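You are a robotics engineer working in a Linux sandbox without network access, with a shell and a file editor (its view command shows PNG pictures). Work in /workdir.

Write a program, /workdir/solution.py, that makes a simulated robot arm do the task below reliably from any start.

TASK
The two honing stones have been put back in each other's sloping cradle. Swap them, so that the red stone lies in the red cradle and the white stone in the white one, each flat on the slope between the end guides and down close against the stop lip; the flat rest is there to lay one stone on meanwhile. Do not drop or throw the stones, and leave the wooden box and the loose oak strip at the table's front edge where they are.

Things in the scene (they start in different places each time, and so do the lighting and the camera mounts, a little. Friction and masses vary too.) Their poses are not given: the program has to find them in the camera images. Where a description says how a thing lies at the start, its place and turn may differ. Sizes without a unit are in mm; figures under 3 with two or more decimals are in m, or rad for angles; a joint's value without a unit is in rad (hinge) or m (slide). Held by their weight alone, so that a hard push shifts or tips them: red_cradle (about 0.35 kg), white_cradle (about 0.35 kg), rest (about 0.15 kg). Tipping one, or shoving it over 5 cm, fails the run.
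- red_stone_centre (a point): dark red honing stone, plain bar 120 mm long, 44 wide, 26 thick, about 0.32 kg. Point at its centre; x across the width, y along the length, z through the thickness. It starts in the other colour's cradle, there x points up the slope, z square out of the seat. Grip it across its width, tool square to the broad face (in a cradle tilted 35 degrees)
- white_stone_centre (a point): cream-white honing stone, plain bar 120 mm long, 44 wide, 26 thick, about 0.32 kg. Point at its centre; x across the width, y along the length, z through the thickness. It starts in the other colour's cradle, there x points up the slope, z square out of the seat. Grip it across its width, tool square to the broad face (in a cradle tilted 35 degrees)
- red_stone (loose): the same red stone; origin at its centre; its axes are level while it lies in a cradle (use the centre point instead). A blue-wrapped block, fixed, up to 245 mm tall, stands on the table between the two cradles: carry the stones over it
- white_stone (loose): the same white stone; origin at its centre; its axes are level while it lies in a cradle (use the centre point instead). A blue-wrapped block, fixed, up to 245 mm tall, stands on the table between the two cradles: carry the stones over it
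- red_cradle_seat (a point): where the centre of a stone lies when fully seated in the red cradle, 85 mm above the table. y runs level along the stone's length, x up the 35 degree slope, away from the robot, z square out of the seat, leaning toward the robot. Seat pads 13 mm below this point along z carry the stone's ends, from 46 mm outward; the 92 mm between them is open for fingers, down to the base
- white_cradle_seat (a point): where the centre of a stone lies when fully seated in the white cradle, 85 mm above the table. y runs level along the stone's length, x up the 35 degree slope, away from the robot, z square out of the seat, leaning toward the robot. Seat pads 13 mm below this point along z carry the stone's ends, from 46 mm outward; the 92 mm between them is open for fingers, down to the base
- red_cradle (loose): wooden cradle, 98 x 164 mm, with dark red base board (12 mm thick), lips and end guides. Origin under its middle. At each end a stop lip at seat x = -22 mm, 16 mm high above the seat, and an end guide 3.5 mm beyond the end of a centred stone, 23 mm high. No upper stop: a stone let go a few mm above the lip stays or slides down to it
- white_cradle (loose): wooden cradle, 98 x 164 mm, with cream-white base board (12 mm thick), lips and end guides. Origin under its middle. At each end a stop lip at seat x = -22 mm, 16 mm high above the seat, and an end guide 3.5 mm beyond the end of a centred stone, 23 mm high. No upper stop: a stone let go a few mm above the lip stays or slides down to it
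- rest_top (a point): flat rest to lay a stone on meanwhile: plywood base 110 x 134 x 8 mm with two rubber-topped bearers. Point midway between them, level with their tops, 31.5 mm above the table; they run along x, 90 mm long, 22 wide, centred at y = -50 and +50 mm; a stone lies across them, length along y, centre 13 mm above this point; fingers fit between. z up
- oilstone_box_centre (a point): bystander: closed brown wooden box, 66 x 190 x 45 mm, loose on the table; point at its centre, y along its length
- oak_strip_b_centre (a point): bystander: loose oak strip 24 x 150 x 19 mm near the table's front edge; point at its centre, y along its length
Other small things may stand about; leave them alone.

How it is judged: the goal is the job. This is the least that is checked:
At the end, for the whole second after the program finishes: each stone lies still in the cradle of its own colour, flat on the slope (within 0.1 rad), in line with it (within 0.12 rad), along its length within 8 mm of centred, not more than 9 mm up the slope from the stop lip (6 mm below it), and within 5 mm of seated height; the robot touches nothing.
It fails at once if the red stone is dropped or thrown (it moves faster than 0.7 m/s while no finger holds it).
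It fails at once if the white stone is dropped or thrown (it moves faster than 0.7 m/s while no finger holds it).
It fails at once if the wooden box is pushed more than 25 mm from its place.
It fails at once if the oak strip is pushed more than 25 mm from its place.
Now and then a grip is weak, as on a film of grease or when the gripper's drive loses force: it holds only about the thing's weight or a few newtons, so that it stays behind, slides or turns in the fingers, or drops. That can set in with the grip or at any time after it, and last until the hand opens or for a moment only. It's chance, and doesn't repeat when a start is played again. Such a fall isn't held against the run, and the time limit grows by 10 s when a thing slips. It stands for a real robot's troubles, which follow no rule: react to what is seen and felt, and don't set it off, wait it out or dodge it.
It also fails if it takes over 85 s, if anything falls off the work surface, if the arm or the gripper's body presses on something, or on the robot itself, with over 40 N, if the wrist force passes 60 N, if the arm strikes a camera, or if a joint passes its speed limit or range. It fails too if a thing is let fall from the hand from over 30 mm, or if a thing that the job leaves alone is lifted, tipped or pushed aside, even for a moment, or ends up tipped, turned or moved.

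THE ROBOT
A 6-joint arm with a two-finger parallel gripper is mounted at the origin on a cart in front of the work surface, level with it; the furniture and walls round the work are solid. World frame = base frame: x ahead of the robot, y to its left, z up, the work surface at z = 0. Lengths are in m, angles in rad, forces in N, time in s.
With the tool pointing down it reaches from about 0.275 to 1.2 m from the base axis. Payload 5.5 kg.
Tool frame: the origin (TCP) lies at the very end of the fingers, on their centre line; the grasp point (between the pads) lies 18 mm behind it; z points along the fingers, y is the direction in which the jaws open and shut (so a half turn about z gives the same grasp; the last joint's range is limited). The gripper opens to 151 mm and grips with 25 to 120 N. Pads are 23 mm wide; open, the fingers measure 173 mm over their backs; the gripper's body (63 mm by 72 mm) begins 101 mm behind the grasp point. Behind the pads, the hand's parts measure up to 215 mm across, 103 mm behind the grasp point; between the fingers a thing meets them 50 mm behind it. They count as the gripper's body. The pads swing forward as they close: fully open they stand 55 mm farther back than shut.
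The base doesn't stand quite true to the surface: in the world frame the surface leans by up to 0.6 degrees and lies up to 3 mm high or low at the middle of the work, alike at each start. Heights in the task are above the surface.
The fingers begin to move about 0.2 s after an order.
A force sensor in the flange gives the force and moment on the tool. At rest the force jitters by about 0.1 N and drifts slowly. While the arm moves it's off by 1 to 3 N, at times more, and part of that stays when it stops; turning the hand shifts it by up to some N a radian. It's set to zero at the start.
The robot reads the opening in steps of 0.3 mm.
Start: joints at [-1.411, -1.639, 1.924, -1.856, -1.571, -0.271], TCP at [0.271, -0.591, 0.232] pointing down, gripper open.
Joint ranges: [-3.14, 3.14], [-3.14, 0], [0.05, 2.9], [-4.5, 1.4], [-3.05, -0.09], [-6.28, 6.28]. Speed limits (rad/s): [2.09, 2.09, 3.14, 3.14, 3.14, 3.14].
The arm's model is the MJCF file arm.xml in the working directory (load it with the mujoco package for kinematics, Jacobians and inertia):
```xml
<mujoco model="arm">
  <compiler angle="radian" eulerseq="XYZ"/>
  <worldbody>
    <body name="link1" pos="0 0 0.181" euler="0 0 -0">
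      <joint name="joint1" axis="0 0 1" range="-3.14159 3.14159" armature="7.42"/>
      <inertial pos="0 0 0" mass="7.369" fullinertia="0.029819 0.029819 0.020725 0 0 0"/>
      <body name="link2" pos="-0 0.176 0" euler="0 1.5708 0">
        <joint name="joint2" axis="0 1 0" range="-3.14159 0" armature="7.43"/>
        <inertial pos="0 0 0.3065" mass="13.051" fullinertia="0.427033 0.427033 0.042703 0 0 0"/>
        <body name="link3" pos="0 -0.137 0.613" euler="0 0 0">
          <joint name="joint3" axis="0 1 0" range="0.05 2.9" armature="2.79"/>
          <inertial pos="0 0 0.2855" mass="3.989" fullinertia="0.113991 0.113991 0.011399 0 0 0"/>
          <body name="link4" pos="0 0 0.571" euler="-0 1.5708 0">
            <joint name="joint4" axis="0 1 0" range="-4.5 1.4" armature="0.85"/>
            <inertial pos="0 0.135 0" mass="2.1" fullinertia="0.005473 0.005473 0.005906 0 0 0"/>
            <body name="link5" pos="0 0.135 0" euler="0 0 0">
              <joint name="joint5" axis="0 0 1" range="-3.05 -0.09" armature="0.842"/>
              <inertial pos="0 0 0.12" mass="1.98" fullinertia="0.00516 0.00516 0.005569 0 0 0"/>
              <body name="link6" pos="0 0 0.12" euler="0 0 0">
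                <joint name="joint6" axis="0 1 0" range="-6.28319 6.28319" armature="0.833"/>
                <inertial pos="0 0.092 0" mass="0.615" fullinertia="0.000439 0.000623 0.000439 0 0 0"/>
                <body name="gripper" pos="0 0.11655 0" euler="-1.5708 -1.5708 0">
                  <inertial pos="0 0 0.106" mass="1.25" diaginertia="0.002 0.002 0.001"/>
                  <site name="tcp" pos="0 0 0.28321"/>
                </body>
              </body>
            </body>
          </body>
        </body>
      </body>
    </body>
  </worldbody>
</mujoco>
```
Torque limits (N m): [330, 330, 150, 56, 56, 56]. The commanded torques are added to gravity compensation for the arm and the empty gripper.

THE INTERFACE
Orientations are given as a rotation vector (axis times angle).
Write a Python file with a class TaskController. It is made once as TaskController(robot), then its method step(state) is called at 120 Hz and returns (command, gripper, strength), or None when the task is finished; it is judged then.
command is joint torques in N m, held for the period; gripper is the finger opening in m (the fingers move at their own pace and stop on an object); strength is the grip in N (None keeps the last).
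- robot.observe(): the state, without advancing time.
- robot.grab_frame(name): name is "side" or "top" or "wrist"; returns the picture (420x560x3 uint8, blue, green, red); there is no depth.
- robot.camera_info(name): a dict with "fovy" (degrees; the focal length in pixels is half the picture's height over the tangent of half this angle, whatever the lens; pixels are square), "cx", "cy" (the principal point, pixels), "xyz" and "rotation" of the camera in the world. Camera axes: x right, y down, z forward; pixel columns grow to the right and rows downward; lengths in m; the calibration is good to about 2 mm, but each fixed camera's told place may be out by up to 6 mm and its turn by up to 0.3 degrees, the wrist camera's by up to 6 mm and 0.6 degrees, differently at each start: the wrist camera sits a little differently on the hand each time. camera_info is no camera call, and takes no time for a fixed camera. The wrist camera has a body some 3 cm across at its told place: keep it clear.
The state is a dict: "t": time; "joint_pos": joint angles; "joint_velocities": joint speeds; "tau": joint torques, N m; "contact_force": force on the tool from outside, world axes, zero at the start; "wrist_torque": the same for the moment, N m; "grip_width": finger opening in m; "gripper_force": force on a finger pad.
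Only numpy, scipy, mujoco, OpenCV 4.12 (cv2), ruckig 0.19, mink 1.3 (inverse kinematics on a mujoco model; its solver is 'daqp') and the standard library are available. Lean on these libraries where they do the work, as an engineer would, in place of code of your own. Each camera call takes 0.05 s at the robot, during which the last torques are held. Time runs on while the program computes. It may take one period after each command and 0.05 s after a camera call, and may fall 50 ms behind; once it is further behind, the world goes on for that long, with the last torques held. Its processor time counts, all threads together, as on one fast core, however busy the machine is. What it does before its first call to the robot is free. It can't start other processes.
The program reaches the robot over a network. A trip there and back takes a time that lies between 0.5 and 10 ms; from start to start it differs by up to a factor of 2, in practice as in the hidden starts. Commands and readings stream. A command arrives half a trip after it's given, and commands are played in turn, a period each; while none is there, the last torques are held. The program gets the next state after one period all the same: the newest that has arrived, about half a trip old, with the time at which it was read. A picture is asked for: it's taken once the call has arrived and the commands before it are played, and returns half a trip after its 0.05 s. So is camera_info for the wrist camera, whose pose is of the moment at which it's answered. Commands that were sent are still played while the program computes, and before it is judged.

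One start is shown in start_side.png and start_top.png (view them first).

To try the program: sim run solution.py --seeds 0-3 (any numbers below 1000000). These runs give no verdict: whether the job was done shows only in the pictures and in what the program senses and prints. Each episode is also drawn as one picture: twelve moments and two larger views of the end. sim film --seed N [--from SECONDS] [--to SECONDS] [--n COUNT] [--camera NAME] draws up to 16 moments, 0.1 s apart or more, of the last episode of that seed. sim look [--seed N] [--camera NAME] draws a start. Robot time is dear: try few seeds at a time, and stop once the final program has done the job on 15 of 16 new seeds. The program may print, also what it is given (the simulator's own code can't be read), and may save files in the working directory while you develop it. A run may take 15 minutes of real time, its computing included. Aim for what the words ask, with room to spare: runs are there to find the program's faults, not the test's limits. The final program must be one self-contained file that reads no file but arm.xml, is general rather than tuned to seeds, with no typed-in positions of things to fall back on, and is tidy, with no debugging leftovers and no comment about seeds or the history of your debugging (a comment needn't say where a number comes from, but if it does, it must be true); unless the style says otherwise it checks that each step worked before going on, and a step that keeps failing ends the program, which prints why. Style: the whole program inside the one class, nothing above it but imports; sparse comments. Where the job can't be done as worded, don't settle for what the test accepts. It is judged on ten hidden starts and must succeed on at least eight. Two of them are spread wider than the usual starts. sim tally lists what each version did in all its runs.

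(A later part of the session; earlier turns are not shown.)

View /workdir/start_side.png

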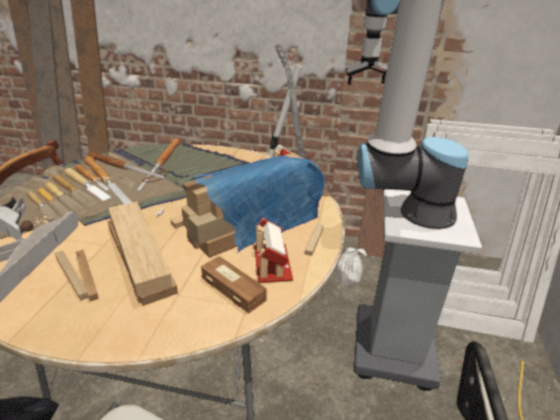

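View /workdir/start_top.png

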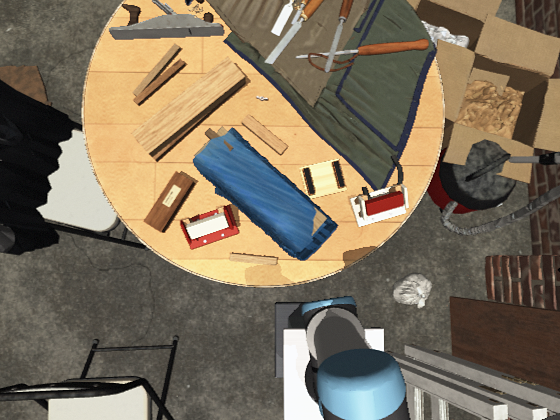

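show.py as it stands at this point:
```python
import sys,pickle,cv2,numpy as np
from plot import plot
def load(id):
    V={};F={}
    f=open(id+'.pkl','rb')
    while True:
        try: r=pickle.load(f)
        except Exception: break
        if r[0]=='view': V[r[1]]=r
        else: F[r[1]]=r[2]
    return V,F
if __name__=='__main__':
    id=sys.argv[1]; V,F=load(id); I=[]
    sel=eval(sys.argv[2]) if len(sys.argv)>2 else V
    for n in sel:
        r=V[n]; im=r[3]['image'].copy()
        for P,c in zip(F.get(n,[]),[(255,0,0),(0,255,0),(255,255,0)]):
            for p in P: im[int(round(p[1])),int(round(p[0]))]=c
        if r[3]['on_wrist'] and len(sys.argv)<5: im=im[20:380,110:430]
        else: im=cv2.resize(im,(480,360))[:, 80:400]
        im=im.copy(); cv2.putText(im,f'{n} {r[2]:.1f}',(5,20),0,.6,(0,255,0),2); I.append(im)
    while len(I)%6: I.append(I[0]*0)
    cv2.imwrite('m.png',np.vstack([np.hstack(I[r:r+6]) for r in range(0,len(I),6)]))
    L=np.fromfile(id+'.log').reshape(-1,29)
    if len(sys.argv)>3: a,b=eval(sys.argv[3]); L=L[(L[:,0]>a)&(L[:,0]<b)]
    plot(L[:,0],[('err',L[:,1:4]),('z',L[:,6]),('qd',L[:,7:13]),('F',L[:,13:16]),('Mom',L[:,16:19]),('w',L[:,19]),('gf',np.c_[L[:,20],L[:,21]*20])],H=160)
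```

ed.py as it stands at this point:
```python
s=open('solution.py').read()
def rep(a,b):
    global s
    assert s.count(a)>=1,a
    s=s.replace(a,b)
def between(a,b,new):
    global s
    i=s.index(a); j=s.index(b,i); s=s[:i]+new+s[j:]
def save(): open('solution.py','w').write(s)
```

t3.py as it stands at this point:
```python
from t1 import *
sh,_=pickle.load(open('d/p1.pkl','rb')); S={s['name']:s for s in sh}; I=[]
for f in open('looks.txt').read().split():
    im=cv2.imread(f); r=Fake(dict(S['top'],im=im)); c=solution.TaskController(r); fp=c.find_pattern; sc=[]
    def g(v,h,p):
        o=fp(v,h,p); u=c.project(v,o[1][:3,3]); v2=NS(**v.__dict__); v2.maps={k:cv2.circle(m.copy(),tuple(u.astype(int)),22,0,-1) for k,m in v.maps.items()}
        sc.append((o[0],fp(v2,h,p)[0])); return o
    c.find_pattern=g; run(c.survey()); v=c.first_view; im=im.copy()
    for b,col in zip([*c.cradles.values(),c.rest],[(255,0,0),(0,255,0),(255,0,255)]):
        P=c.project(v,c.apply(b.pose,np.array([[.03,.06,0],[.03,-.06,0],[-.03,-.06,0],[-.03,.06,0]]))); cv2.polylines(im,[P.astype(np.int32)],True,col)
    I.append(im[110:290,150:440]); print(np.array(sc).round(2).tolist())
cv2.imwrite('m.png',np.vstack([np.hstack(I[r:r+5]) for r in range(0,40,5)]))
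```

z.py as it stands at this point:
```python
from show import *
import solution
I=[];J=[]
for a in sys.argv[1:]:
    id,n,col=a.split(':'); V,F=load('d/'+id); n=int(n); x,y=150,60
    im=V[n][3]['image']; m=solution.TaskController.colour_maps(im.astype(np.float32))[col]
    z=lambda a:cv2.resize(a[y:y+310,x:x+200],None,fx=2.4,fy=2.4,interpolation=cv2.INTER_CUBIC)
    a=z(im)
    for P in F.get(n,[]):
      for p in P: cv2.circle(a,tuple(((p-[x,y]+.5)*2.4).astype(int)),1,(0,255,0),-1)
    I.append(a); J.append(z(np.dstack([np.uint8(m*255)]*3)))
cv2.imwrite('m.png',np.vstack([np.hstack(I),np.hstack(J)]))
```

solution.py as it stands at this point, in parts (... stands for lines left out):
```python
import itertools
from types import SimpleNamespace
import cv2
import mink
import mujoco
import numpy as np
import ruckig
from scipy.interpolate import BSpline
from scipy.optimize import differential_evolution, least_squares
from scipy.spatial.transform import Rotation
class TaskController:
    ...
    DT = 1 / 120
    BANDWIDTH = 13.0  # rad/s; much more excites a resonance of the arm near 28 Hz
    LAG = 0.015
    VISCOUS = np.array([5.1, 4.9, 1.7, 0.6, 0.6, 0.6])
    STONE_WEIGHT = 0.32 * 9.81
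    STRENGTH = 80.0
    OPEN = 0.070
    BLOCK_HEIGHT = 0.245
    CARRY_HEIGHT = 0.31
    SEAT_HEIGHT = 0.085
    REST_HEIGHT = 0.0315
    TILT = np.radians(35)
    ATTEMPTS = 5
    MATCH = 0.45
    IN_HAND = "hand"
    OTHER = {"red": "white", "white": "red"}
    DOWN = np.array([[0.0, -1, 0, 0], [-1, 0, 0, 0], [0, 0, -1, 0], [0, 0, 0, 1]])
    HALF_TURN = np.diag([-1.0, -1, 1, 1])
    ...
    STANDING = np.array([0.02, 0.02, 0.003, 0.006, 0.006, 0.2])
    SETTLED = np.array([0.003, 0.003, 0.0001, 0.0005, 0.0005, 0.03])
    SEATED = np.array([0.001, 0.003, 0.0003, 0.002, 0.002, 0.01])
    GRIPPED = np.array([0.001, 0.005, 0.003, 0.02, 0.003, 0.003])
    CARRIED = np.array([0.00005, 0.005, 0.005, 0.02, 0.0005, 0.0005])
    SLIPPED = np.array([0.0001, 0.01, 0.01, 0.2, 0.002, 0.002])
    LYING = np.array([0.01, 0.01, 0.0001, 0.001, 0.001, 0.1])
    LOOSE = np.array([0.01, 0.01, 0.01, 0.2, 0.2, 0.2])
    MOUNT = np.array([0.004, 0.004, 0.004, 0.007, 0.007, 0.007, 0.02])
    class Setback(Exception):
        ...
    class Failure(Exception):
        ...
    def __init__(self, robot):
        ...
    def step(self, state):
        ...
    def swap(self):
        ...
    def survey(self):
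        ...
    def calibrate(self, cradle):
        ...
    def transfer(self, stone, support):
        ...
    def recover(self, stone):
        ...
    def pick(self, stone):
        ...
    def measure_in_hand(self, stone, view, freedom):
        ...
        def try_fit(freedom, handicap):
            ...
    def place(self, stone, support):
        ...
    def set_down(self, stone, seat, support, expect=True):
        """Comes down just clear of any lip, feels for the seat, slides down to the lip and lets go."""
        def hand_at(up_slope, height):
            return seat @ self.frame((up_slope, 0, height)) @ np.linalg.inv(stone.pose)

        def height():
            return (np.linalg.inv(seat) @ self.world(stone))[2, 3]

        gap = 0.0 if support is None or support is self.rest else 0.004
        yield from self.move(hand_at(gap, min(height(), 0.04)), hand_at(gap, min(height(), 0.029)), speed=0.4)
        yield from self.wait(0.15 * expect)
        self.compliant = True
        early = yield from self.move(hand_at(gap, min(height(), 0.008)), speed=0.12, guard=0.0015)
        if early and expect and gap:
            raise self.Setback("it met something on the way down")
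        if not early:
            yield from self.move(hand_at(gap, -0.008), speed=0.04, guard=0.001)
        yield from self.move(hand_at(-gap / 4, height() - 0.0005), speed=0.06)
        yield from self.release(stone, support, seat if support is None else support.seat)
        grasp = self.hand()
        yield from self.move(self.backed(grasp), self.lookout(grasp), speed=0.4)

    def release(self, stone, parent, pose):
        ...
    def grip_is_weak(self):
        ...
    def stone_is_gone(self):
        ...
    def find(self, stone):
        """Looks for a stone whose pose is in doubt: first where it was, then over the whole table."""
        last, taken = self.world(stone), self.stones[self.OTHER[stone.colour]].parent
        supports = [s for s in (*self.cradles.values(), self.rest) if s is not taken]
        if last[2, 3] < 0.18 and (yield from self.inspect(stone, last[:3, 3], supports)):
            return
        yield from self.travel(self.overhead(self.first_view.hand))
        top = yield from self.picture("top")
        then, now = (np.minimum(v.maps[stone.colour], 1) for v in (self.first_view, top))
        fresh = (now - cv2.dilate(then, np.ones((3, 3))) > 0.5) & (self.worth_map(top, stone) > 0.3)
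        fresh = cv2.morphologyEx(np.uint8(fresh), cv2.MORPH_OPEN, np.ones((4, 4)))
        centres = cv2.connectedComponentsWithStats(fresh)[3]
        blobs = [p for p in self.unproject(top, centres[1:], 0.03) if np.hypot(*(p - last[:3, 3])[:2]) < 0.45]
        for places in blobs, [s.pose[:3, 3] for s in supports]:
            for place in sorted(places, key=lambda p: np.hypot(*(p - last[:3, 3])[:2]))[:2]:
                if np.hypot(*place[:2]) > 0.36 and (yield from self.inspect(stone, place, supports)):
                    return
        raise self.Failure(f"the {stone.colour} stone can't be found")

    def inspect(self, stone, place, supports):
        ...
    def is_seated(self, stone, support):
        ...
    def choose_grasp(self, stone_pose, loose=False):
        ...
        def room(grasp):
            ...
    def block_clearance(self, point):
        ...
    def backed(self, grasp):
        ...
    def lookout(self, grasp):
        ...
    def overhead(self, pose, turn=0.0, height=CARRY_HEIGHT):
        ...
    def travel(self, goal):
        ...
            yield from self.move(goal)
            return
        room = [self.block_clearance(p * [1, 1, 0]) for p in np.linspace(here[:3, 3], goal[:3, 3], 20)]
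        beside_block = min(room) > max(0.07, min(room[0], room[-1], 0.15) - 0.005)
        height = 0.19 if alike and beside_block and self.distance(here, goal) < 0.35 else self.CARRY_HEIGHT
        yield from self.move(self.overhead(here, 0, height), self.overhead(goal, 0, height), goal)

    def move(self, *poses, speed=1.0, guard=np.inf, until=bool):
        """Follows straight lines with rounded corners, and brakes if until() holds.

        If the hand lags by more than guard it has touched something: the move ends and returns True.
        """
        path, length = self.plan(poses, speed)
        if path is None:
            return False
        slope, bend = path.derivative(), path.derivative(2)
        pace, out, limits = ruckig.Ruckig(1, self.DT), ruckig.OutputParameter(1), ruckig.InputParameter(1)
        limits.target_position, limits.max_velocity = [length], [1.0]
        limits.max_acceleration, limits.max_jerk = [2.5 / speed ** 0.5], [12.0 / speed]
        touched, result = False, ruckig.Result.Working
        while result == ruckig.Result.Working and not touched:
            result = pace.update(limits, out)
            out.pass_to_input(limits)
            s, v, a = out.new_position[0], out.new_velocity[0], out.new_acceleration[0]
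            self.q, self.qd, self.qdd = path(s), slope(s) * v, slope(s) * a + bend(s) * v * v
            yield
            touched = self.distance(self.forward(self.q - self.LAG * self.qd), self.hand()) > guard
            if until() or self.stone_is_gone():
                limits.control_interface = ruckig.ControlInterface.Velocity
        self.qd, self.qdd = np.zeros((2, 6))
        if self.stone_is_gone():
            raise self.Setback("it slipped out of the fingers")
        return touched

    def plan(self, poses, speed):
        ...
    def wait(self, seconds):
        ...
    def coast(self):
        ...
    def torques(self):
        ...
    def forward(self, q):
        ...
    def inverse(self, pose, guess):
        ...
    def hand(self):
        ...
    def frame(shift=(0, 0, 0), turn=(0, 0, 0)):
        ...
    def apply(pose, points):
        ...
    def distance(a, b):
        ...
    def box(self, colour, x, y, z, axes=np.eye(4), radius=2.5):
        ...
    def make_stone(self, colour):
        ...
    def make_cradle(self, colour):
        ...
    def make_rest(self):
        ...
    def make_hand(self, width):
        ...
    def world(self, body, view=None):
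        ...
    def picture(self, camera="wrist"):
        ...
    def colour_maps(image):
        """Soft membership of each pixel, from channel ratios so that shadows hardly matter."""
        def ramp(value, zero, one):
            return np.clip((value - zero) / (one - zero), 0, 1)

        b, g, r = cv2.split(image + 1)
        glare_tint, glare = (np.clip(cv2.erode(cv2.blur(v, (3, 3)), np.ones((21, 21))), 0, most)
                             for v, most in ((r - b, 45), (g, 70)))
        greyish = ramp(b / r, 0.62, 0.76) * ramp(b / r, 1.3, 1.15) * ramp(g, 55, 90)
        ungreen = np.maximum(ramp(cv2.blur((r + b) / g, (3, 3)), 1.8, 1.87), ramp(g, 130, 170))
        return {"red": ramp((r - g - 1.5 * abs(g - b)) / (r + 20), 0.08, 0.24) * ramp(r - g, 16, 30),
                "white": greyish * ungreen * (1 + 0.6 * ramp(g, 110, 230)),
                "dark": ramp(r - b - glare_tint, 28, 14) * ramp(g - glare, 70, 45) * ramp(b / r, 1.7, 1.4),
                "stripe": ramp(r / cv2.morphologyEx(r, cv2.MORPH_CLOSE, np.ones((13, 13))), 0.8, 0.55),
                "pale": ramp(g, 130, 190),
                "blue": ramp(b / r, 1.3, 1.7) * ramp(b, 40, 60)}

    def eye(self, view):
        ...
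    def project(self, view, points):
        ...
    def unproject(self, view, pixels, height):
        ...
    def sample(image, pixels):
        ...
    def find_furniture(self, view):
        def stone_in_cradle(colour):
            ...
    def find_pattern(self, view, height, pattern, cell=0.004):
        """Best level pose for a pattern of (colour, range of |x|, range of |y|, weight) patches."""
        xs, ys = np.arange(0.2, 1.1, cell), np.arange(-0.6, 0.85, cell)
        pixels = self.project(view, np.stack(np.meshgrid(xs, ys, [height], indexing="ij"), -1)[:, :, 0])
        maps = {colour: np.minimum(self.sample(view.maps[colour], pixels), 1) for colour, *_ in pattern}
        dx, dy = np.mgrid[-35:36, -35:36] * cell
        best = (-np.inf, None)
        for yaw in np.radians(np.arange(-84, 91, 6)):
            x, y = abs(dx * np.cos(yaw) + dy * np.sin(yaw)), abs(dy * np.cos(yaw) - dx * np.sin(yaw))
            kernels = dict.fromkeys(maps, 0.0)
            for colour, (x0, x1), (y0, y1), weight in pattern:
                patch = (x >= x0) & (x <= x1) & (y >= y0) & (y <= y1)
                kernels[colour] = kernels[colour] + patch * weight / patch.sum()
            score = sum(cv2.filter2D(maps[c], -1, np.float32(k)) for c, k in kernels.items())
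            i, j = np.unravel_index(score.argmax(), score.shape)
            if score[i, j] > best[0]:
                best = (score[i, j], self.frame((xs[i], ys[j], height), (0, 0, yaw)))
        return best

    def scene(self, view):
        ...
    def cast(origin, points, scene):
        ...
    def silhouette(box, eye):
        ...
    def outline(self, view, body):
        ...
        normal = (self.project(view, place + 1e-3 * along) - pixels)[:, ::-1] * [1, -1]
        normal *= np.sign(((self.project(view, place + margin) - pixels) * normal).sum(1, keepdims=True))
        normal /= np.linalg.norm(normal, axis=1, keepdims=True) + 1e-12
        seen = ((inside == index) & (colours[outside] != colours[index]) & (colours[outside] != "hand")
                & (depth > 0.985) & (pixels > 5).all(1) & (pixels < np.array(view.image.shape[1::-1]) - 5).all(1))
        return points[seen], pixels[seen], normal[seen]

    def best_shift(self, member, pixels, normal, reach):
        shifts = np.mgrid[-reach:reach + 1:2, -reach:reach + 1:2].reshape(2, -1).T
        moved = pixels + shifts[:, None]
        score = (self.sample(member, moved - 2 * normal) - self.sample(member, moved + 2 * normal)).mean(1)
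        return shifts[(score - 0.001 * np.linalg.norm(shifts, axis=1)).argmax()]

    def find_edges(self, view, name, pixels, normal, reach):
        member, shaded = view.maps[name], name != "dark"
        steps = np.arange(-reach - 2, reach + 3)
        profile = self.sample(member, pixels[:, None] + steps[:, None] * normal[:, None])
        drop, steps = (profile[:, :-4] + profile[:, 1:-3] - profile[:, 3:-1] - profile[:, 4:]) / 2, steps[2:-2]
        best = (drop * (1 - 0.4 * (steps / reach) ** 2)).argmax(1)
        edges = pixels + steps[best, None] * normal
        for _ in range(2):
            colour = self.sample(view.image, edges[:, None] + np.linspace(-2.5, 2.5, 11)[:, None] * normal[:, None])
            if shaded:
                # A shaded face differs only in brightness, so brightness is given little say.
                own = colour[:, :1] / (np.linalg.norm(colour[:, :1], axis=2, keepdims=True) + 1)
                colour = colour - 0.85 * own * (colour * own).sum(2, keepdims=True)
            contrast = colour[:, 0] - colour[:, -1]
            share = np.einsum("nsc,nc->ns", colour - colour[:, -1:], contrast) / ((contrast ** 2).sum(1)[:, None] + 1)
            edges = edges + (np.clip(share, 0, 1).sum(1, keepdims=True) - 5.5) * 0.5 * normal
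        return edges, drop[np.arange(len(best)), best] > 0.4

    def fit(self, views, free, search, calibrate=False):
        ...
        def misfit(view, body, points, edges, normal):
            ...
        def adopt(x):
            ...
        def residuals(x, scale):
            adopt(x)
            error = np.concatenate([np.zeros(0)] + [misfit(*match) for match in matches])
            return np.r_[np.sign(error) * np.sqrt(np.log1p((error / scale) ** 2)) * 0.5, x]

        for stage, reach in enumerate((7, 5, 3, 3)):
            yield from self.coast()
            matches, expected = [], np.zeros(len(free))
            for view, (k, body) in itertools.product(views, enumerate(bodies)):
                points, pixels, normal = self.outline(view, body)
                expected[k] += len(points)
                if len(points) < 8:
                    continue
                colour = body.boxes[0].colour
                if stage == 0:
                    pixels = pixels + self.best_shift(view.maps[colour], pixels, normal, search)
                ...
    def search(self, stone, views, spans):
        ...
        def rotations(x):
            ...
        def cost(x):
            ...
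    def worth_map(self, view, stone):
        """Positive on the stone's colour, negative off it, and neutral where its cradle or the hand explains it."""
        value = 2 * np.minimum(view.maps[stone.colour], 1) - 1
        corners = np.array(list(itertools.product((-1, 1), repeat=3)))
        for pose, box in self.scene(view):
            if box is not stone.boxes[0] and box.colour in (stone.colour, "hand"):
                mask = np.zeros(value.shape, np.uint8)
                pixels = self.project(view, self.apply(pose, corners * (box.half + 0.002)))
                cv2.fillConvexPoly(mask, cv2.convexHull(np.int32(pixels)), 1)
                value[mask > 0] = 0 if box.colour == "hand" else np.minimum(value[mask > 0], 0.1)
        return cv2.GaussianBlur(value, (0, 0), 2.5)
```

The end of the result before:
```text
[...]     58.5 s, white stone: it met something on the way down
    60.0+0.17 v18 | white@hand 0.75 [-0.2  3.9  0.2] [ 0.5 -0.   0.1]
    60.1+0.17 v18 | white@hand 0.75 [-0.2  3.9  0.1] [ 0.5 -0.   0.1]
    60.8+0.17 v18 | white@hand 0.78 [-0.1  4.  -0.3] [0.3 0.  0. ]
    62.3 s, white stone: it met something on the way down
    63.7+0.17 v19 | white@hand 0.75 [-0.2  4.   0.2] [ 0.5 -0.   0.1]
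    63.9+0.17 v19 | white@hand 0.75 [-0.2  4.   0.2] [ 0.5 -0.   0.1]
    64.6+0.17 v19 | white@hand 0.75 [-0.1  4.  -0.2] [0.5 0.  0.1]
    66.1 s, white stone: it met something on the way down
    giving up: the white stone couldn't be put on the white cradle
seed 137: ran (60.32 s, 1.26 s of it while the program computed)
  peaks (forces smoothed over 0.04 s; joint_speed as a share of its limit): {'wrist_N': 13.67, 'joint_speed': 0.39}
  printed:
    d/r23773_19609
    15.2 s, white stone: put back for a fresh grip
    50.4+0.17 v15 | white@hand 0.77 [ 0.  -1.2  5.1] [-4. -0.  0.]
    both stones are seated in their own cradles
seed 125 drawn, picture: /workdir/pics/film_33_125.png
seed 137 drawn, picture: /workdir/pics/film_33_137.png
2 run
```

```bash
cd /workdir; sed -i 's/np.uint8(m\*255)/np.uint8(m*159)/' z.py; python z.py r23773_19587:7:white r23773_19587:14:white r23773_19587:15:white r23773_19609:15:white; python - <<'E'
from show import load
import solution,numpy as np
np.set_printoptions(linewidth=200,precision=2,suppress=True)
V,_=load('d/r23773_19587'); im=V[15][3]['image']; m=solution.TaskController.colour_maps(im.astype(np.float32))['white']
print(im[126:148,240].T); print(m[126:148,240])
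im=V[7][3]['image']; m=solution.TaskController.colour_maps(im.astype(np.float32))['white']
print(im[170,183:200].T); print(m[170,183:200])
E
```

View /workdir/m.png

```text
[[ 98  97  98  98  99  98  96  83  64  55  53  53  56  57  67  92 122 142 156 168 177 183]
 [155 155 155 156 158 157 152 128  88  66  64  64  66  68  80 110 147 172 188 202 214 220]
 [213 213 215 215 217 216 209 174 114  76  71  71  74  74  89 123 163 192 208 217 219 220]]
[0.   0.   0.   0.   0.   0.   0.   0.   0.   0.26 0.27 0.27 0.34 0.4  0.72 0.93 1.11 1.14 1.31 1.47 1.53 1.56]
[[131 126 155 183 189 184 162 138 132 139 147 151 151 151 151 151 151]
 [211 201 233 249 251 250 234 186 161 167 176 181 182 182 181 182 182]
 [252 247 252 254 254 253 243 203 178 184 194 200 201 201 200 201 201]]
[0.   0.   0.   1.16 1.43 1.24 0.55 0.61 1.11 1.26 1.33 1.32 1.29 1.29 1.32 1.29 1.29]
```

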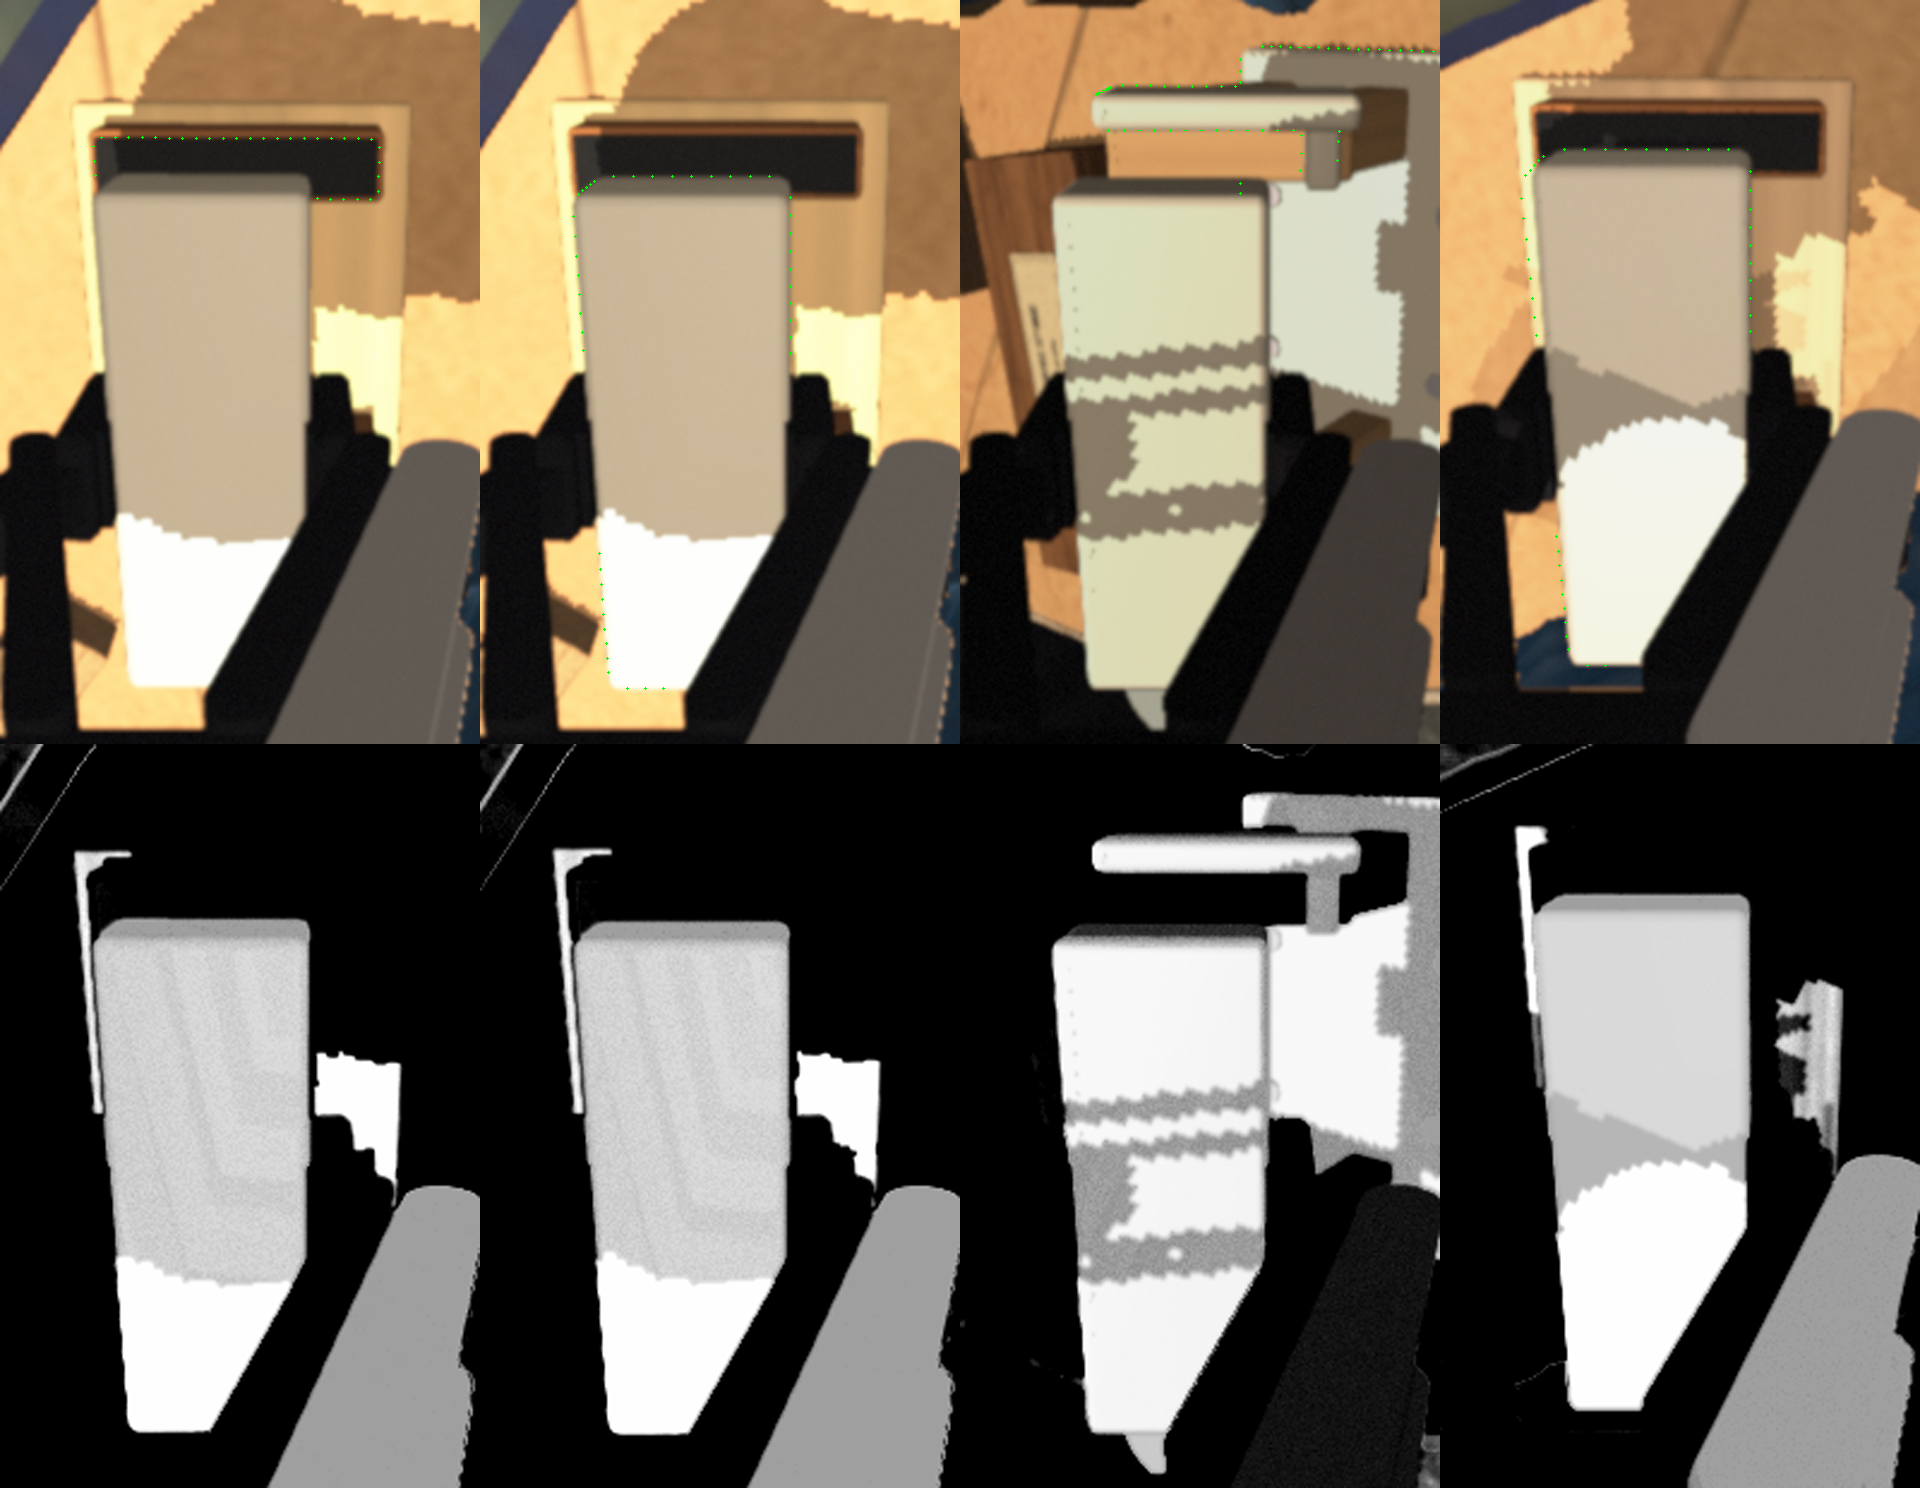

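```bash
cd /workdir; python - <<'E'
from show import load
import numpy as np,glob,cv2,solution
np.set_printoptions(precision=2,suppress=True)
A=[];B=[]
for f in glob.glob('d/r*.log'):
    V,F=load(f[:-4])
    for n,r in V.items():
        v=r[3]; w=abs(v['gripper'].boxes[1].pose[1,3])-.009; im=cv2.blur(v['image'].astype(np.float32),(3,3))+1
        if n>4 and .019<w<.023:
            p=im[150:300:3,215:245:3].reshape(-1,3)
            if np.median(p[:,1]/p[:,2])>.7: A.append(np.r_[np.percentile(p[:,0]/p[:,1],3),np.percentile(p[:,0]/p[:,2],3)])
        if n==2 and n in F:
            c=F[n][-1].mean(0).astype(int); p=im[c[1]-15:c[1]+15,c[0]-25:c[0]+25].reshape(-1,3); B.append(np.r_[np.percentile(p[:,0]/p[:,1],90),np.percentile(p[:,0]/p[:,2],90)])
print('stone b/g b/r',np.percentile(A,[0,5,25,50],axis=0)); print('ply',np.percentile(B,[50,75,95,100],axis=0))
E
cat > e9.py <<'E'
from ed import *
rep("greyish = ramp(b / r, 0.62, 0.76) * ramp(b / r, 1.3, 1.15) * ramp(g, 55, 90)","greyish = ramp(b / r, 0.62, 0.74) * ramp(b / g, 0.74, 0.8) * ramp(b / r, 1.3, 1.15)")
rep("(1 + 0.6 * ramp(g, 110, 230))","(0.6 * ramp(g, 38, 58) + 0.4 * ramp(g, 60, 100))")
rep("np.minimum(self.sample(view.maps[colour], pixels), 1)","self.sample(view.maps[colour], pixels)")
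rep("        then, now = (np.minimum(v.maps[stone.colour], 1) for v in (self.first_view, top))","        then, now = self.first_view.maps[stone.colour], top.maps[stone.colour]")
rep("np.minimum(view.maps[stone.colour], 1) - 1","view.maps[stone.colour] - 1")
between("    def best_shift","        edges = pixels + steps",'''    def edge_evidence(self, view, name, pixels, normal):
        """High where the named colour ends, and somewhat raised at any other contrast that borders on it."""
        inner, outer = pixels - 1.5 * normal, pixels + 1.5 * normal
        member = self.sample(view.maps[name], inner)
        contrast = np.linalg.norm(self.sample(view.image, inner) - self.sample(view.image, outer), axis=-1)
        drop = member - self.sample(view.maps[name], outer)
        return np.maximum(drop, 0) + 0.45 * (member > 0.3) * (1 - np.exp(-contrast / 30))

    def best_shift(self, view, name, pixels, normal, reach):
        shifts = np.mgrid[-reach:reach + 1:2, -reach:reach + 1:2].reshape(2, -1).T
        score = self.edge_evidence(view, name, pixels + shifts[:, None], normal).mean(1)
        return shifts[(score - 0.002 * np.linalg.norm(shifts, axis=1)).argmax()]

    def find_edges(self, view, name, pixels, normal, reach):
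        steps = np.arange(-reach, reach + 1)
        evidence = self.edge_evidence(view, name, pixels[:, None] + steps[:, None] * normal[:, None], normal[:, None])
        best = (evidence * (1 - 0.4 * (steps / reach) ** 2)).argmax(1)
''')
rep("            if shaded:",'            if name != "dark":')
rep("drop[np.arange(len(best)), best] > 0.4","evidence[np.arange(len(best)), best] > 0.38")
rep("self.best_shift(view.maps[colour],","self.best_shift(view, colour,")
between("        def hand_at(up_slope, height):","        yield from self.release(stone, support, seat if",'''        def hand_at(up_slope, along, height):
            return seat @ self.frame((up_slope, along, height)) @ np.linalg.inv(stone.pose)

        def height():
            return (np.linalg.inv(seat) @ self.world(stone))[2, 3]

        gap = 0.0 if support is None or support is self.rest else 0.004
        yield from self.move(*(hand_at(gap, 0, min(height(), h)) for h in (0.04, 0.029)), speed=0.4)
        yield from self.wait(0.15 * measured)
        self.compliant = True
        for along, next_along in (0, 0.003), (0.003, -0.003), (-0.003, 0):
            early = yield from self.move(hand_at(gap, along, min(height(), 0.008)), speed=0.12, guard=0.0015)
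            if not (early and measured and gap):
                break
            if height() < 0.018:
                raise self.Setback("it touched down too early")
            # At this height it is resting on an end guide: lift it and try a little to one side.
            yield from self.move(hand_at(gap, along, 0.033), hand_at(gap, next_along, 0.033), speed=0.15)
        else:
            raise self.Setback("it won't go in between the end guides")
        if not early:
            yield from self.move(hand_at(gap, along, -0.008), speed=0.04, guard=0.001)
        yield from self.move(hand_at(-gap / 4, along, height() - 0.0005), speed=0.06)
''')
rep("expect=","measured=")
rep("    def move(self, *poses, speed=1.0, guard=np.inf, until=bool):","    def move(self, *poses, speed=1.0, guard=np.inf, until=lambda: False):")
save()
E
python e9.py; python t4.py; python t3.py | python -c "
import sys,numpy as np
A=np.array([eval(l) for l in sys.stdin]); print('best min',A[:,:,0].min(0),'second max',A[:,:,1].max(0),'margin',np.sort(A[:,:,0]-A[:,:,1],axis=0)[:3])"
```

```text
stone b/g b/r [[0.81 0.71]
 [0.81 0.71]
 [0.83 0.75]
 [0.86 0.79]]
ply [[0.76 0.74]
 [0.8  0.8 ]
 [0.85 0.86]
 [0.88 0.88]]
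r22131_19390  | 7w -0.5 -1.2 -0.2 (-0 -1 0)(-0 -1 0)(-0 -1 1)(-0 -1 1)(-3 14 22)
r22131_19496  | 7r -0.6 -0.8 -0.2 (-0 -0 -0)(6 -0 -0)(-0 -0 -0)(-0 -0 -0)(-2 5 8) | 11w -0.5 0.7 0.2 (0 0 0)(0 0 0)(0 0 0)(0 0 1)(0 1 1) | 15r -0.5 0.6 -0.3 (0 1 -0)(0 1 -0)(0 1 -1)(0 1 -1)(-18 0 -1)
r22131_19632  | 7r -0.0 -1.4 -0.5 (-0 -0 -0)(-0 -0 -0)(-0 -0 -0)(-0 -0 -0)(-3 13 22) | 11w -0.6 -0.5 0.2 (-0 0 0)(-0 0 0)(-0 0 0)(-0 0 0)(-0 1 0)
r22131_19858  | 7w -0.5 -0.4 0.1 (1 -1 -0)(1 -0 -0)(1 -1 0)(1 -1 -0)(-1 5 9) | 11r 0.4 -2.1 0.3 (-0 -0 1)(-0 -0 1)(-0 -1 1)(-0 -0 1)(-0 -0 1) | 15w -0.1 0.6 -0.7 (-0 1 -0)(-0 1 -0)(-0 1 -1)(-0 1 -1)(-0 1 -0)
r22152_19463  | 7r -0.9 -0.5 0.1 (-0 -0 0)(-0 0 0)(-0 -0 1)(-0 -0 1)(-2 6 9) | 11w -0.2 1.0 -0.0 (0 -0 0)(0 -0 0)(0 -0 0)(0 -0 0)(0 0 0)
r22174_19876  | 7r -0.3 -1.2 -0.3 (-0 -0 0)(-0 0 0)(-0 -0 0)(-0 -0 0)(-2 5 8) | 11w -0.5 1.4 0.2 (0 -0 -0)(0 -0 -0)(0 -0 0)(0 -0 -0)(-2 4 7)
r22292_19360  | 7w -0.2 -1.0 0.2 (1 -1 0)(6 -1 1)(1 -1 1)(1 -1 1)(-10 1 6) | 11r -0.5 -1.0 -0.4 (0 -1 0)(0 -0 0)(0 -1 0)(0 -1 0)(-2 8 12) | 15w -0.3 -1.1 1.1 (-0 1 -0)(-0 1 -0)(-0 1 -0)(-0 1 -0)(-0 1 0)
r22292_19537  | 7w -0.4 -0.7 -0.3 (-0 0 -0)(-0 0 -0)(-0 -1 -1)(-0 -1 -1)(-2 8 12) | 11r -0.1 -1.6 0.3 (0 -0 0)(0 0 0)(0 -0 1)(0 -0 0)(-2 4 7) | 15w 0.3 -1.3 0.5 (0 0 1)(0 0 0)(0 -0 1)(0 -0 1)(0 0 1)
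r22292_19874  | 7w -0.3 -3.7 0.2 (0 -1 1)(-0 -0 1)(0 -1 1)(0 -1 1)(-2 7 12) | 11r -0.1 -0.8 0.4 (-0 0 0)(-0 0 0)(-0 -0 0)(-0 -0 0)(-2 7 11) | 15w -0.1 -1.0 0.6 (0 1 0)(0 1 0)(0 1 0)(0 1 0)(-12 8 13)
r22292_19928  | 7r -0.4 -0.6 -0.4 (-0 0 -0)(-0 1 -0)(-0 0 -0)(-0 0 -0)(-3 5 7) | 11w -0.6 -0.2 -0.5 (0 -0 -0)(-0 -0 -0)(0 -0 -0)(0 -0 -0)(0 -1 -0) | 15r -0.0 -5.8 0.4 (0 0 0)(0 0 0)(0 -0 0)(0 -0 0)(0 0 0)
r22343_19470  | 7r -0.2 -1.3 0.0 (-0 0 0)(-0 0 0)(-0 -0 0)(-0 -0 0)(-3 14 22) | 11w -0.4 -0.7 -0.2 (0 -0 -0)(0 -0 -0)(0 -0 -0)(0 -0 -0)(0 -1 0) | 15r -0.0 -1.4 0.2 (0 1 -0)(0 1 -0)(0 0 -0)(0 1 -0)(0 0 -0)
r22344_19530  | 7r -0.2 -0.6 0.1 (-0 0 0)(-0 0 0)(-0 0 0)(-0 0 0)(-2 6 9) | 11w -0.3 -0.2 -0.3 (0 -0 0)(0 0 0)(0 -0 0)(0 -0 0)(0 -0 0) | 15r 0.1 -0.6 0.1 (0 1 -0)(0 1 -0)(0 1 -0)(0 1 -1)(0 0 -0)
r22344_19709  | 7w -0.6 0.1 -0.2 (-0 0 0)(-0 0 0)(-0 -0 1)(-0 0 1)(-3 14 22) | 11r -0.2 -1.6 -0.1 (-0 -1 -0)(-0 -0 0)(-0 -1 -0)(-0 -1 -0)(0 -1 0) | 15w 0.2 -0.7 0.2 (0 0 -0)(0 0 -0)(0 0 -0)(0 0 -0)(-1 5 6)
r22347_19550  | 7r -0.5 -0.5 -0.1 (-0 0 -0)(-0 1 1)(-0 0 0)(-0 0 -0)(-3 14 22) | 11w -0.6 -0.2 -0.2 (-0 -0 0)(-0 -0 0)(-0 -0 0)(-0 -0 0)(-2 8 11)
r22638_19858  | 7w -0.5 -0.5 -0.3 (1 -1 -0)(1 -1 -0)(1 -1 -0)(1 -1 -0)(-1 5 10) | 14r -0.0 -8.8 0.1 (0 -0 0)(0 -0 0)(0 -1 0)(0 -0 0)(-0 -0 0) | 18w -0.1 -0.1 0.2 (-0 1 -0)(-0 1 -0)(-0 1 -0)(-0 1 -0)(-0 1 0)
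r22745_19878  | 7r -0.5 -0.4 0.3 (-0 0 1)(-0 0 0)(-0 0 1)(-0 0 1)(-2 5 8)
r22798_19629  | 7w -0.4 -1.5 0.2 (-0 -1 0)(-0 -0 -0)(-0 -1 1)(-0 -1 0)(-2 10 15) | 11r 0.2 -1.9 -0.1 (0 -1 0)(0 -1 0)(0 -1 0)(0 -1 0)(-2 5 9)
r22854_19606 
r23333_19587  | 7w -0.8 -1.0 -0.3 (-0 -1 0)(-0 -1 0)(-0 -1 0)(-0 -1 0)(-2 7 11) | 8w -0.8 -0.9 -0.2 (-0 0 0)(-0 0 0)(-0 0 0)(-0 0 0)(-2 7 10) | 9w -0.8 -0.9 -0.2 (-0 0 0)(-0 0 0)(0 0 0)(0 0 -0)(-2 7 10) | 10w -0.8 -0.9 -0.3 (-0 0 -0)(-0 0 -0)(-0 0 -0)(-0 0 -0)(-2 8 10) | 11w -0.8 -0.9 -0.3 (-0 0 0)(-0 0 0)(-0 0 0)(-0 0 -0)(-2 8 10)
r23333_19611  | 7w -0.4 -0.9 -0.6 (-0 -1 -1)(-0 -1 -1)(-0 -1 -1)(-0 -1 -1)(-0 -1 -1) | 11r -0.2 -0.6 -0.1 (0 -0 -0)(0 -0 -0)(0 -0 -0)(0 -0 -0)(0 -1 -0) | 16w 0.1 -3.0 0.5 (0 0 1)(0 0 1)(0 0 1)(0 0 1)(0 1 1)
r23333_19640  | 7w -0.5 -1.1 -0.6 (-0 -1 -1)(-0 -1 -1)(-0 -1 -1)(-0 -1 -1)(-9 -0 -1) | 11r -0.0 -5.2 0.3 (0 -0 -0)(0 0 -0)(0 -0 0)(0 -0 -0)(0 -0 0) | 15w -0.1 -0.6 0.6 (0 1 1)(0 1 1)(0 1 1)(0 1 1)(-12 7 15)
r23333_19759  | 7w -0.2 -1.6 0.2 (0 -0 0)(0 0 0)(0 -0 0)(0 -0 0)(-0 2 3) | 11r 0.3 -1.7 -0.1 (0 -0 -0)(0 -0 -0)(0 -1 -0)(0 -1 -0)(0 -1 0) | 15w -0.0 -1.2 0.4 (0 1 0)(0 1 0)(0 0 0)(0 0 0)(-0 1 0)
r23394_19916  | 14w -2.0 -3.9 -0.7 (-0 0 -0)(-0 0 -0)(-0 -0 0)(-0 -0 -0)(-0 0 0) | 18r -0.4 -1.3 0.2 (0 -0 0)(0 -0 0)(0 -0 0)(0 -0 0)(0 -1 0) | 22w 0.6 -2.4 -0.1 (-0 1 -0)(-0 2 0)(-0 1 -0)(-0 1 -0)(-0 1 0)
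r23469_19667  | 7r -0.0 -1.5 0.2 (-0 -0 -0)(-0 -0 -0)(-0 -0 -0)(-0 -0 -0)(-2 6 9) | 11w -0.5 -0.3 0.2 (0 0 0)(0 0 0)(0 0 0)(0 0 0)(0 -0 0) | 20r 0.4 -9.4 -1.1 (-0 -0 -1)(-0 0 -1)(-0 -0 -1)(-0 0 -2)(-3 14 22)
r23773_19587  | 7w -0.7 -0.9 -0.2 (-0 -0 0)(-0 -0 0)(-0 -0 1)(-0 -0 1)(-0 -0 1) | 11r -0.4 -1.5 0.3 (0 0 0)(0 0 0)(0 -0 0)(0 0 0)(0 -0 1) | 15w -0.2 -0.1 0.3 (0 1 -0)(0 1 -0)(0 0 -0)(0 0 -0)(0 1 -0) | 16w -0.2 -0.1 0.3 (-0 0 -0)(-0 0 -0)(-0 -0 -0)(-0 -0 -0)(-0 0 0) | 17w -0.2 0.1 0.4 (-0 0 0)(-0 0 0)(0 0 0)(0 0 0)(-0 1 1) | 18w -0.2 0.1 0.5 (-0 0 0)(-0 0 0)(-0 -0 0)(-0 -0 0)(-0 1 1) | 19w -0.2 -0.1 0.3 (-0 -0 -0)(-0 0 -0)(0 -0 -0)(0 -0 -0)(-0 0 -0)
r23773_19609  | 8w -0.7 -1.0 -0.4 (-0 -1 0)(-0 0 0)(-0 -0 1)(-0 0 1)(-0 0 1) | 12r 0.0 -1.8 0.2 (0 -0 0)(0 -0 0)(0 -0 0)(0 -0 0)(0 -1 1) | 16w -0.2 -0.0 0.3 (0 1 0)(0 1 0)(0 1 0)(0 1 0)(0 1 0)
best min [1.76999998 1.91999996 2.0999999 ] second max [1.21000004 1.45000005 1.90999997] margin [[0.68999994 0.52999997 0.41999996]
 [0.82999992 0.60000002 0.45999992]
 [0.83999991 0.64999998 0.45999992]]
```

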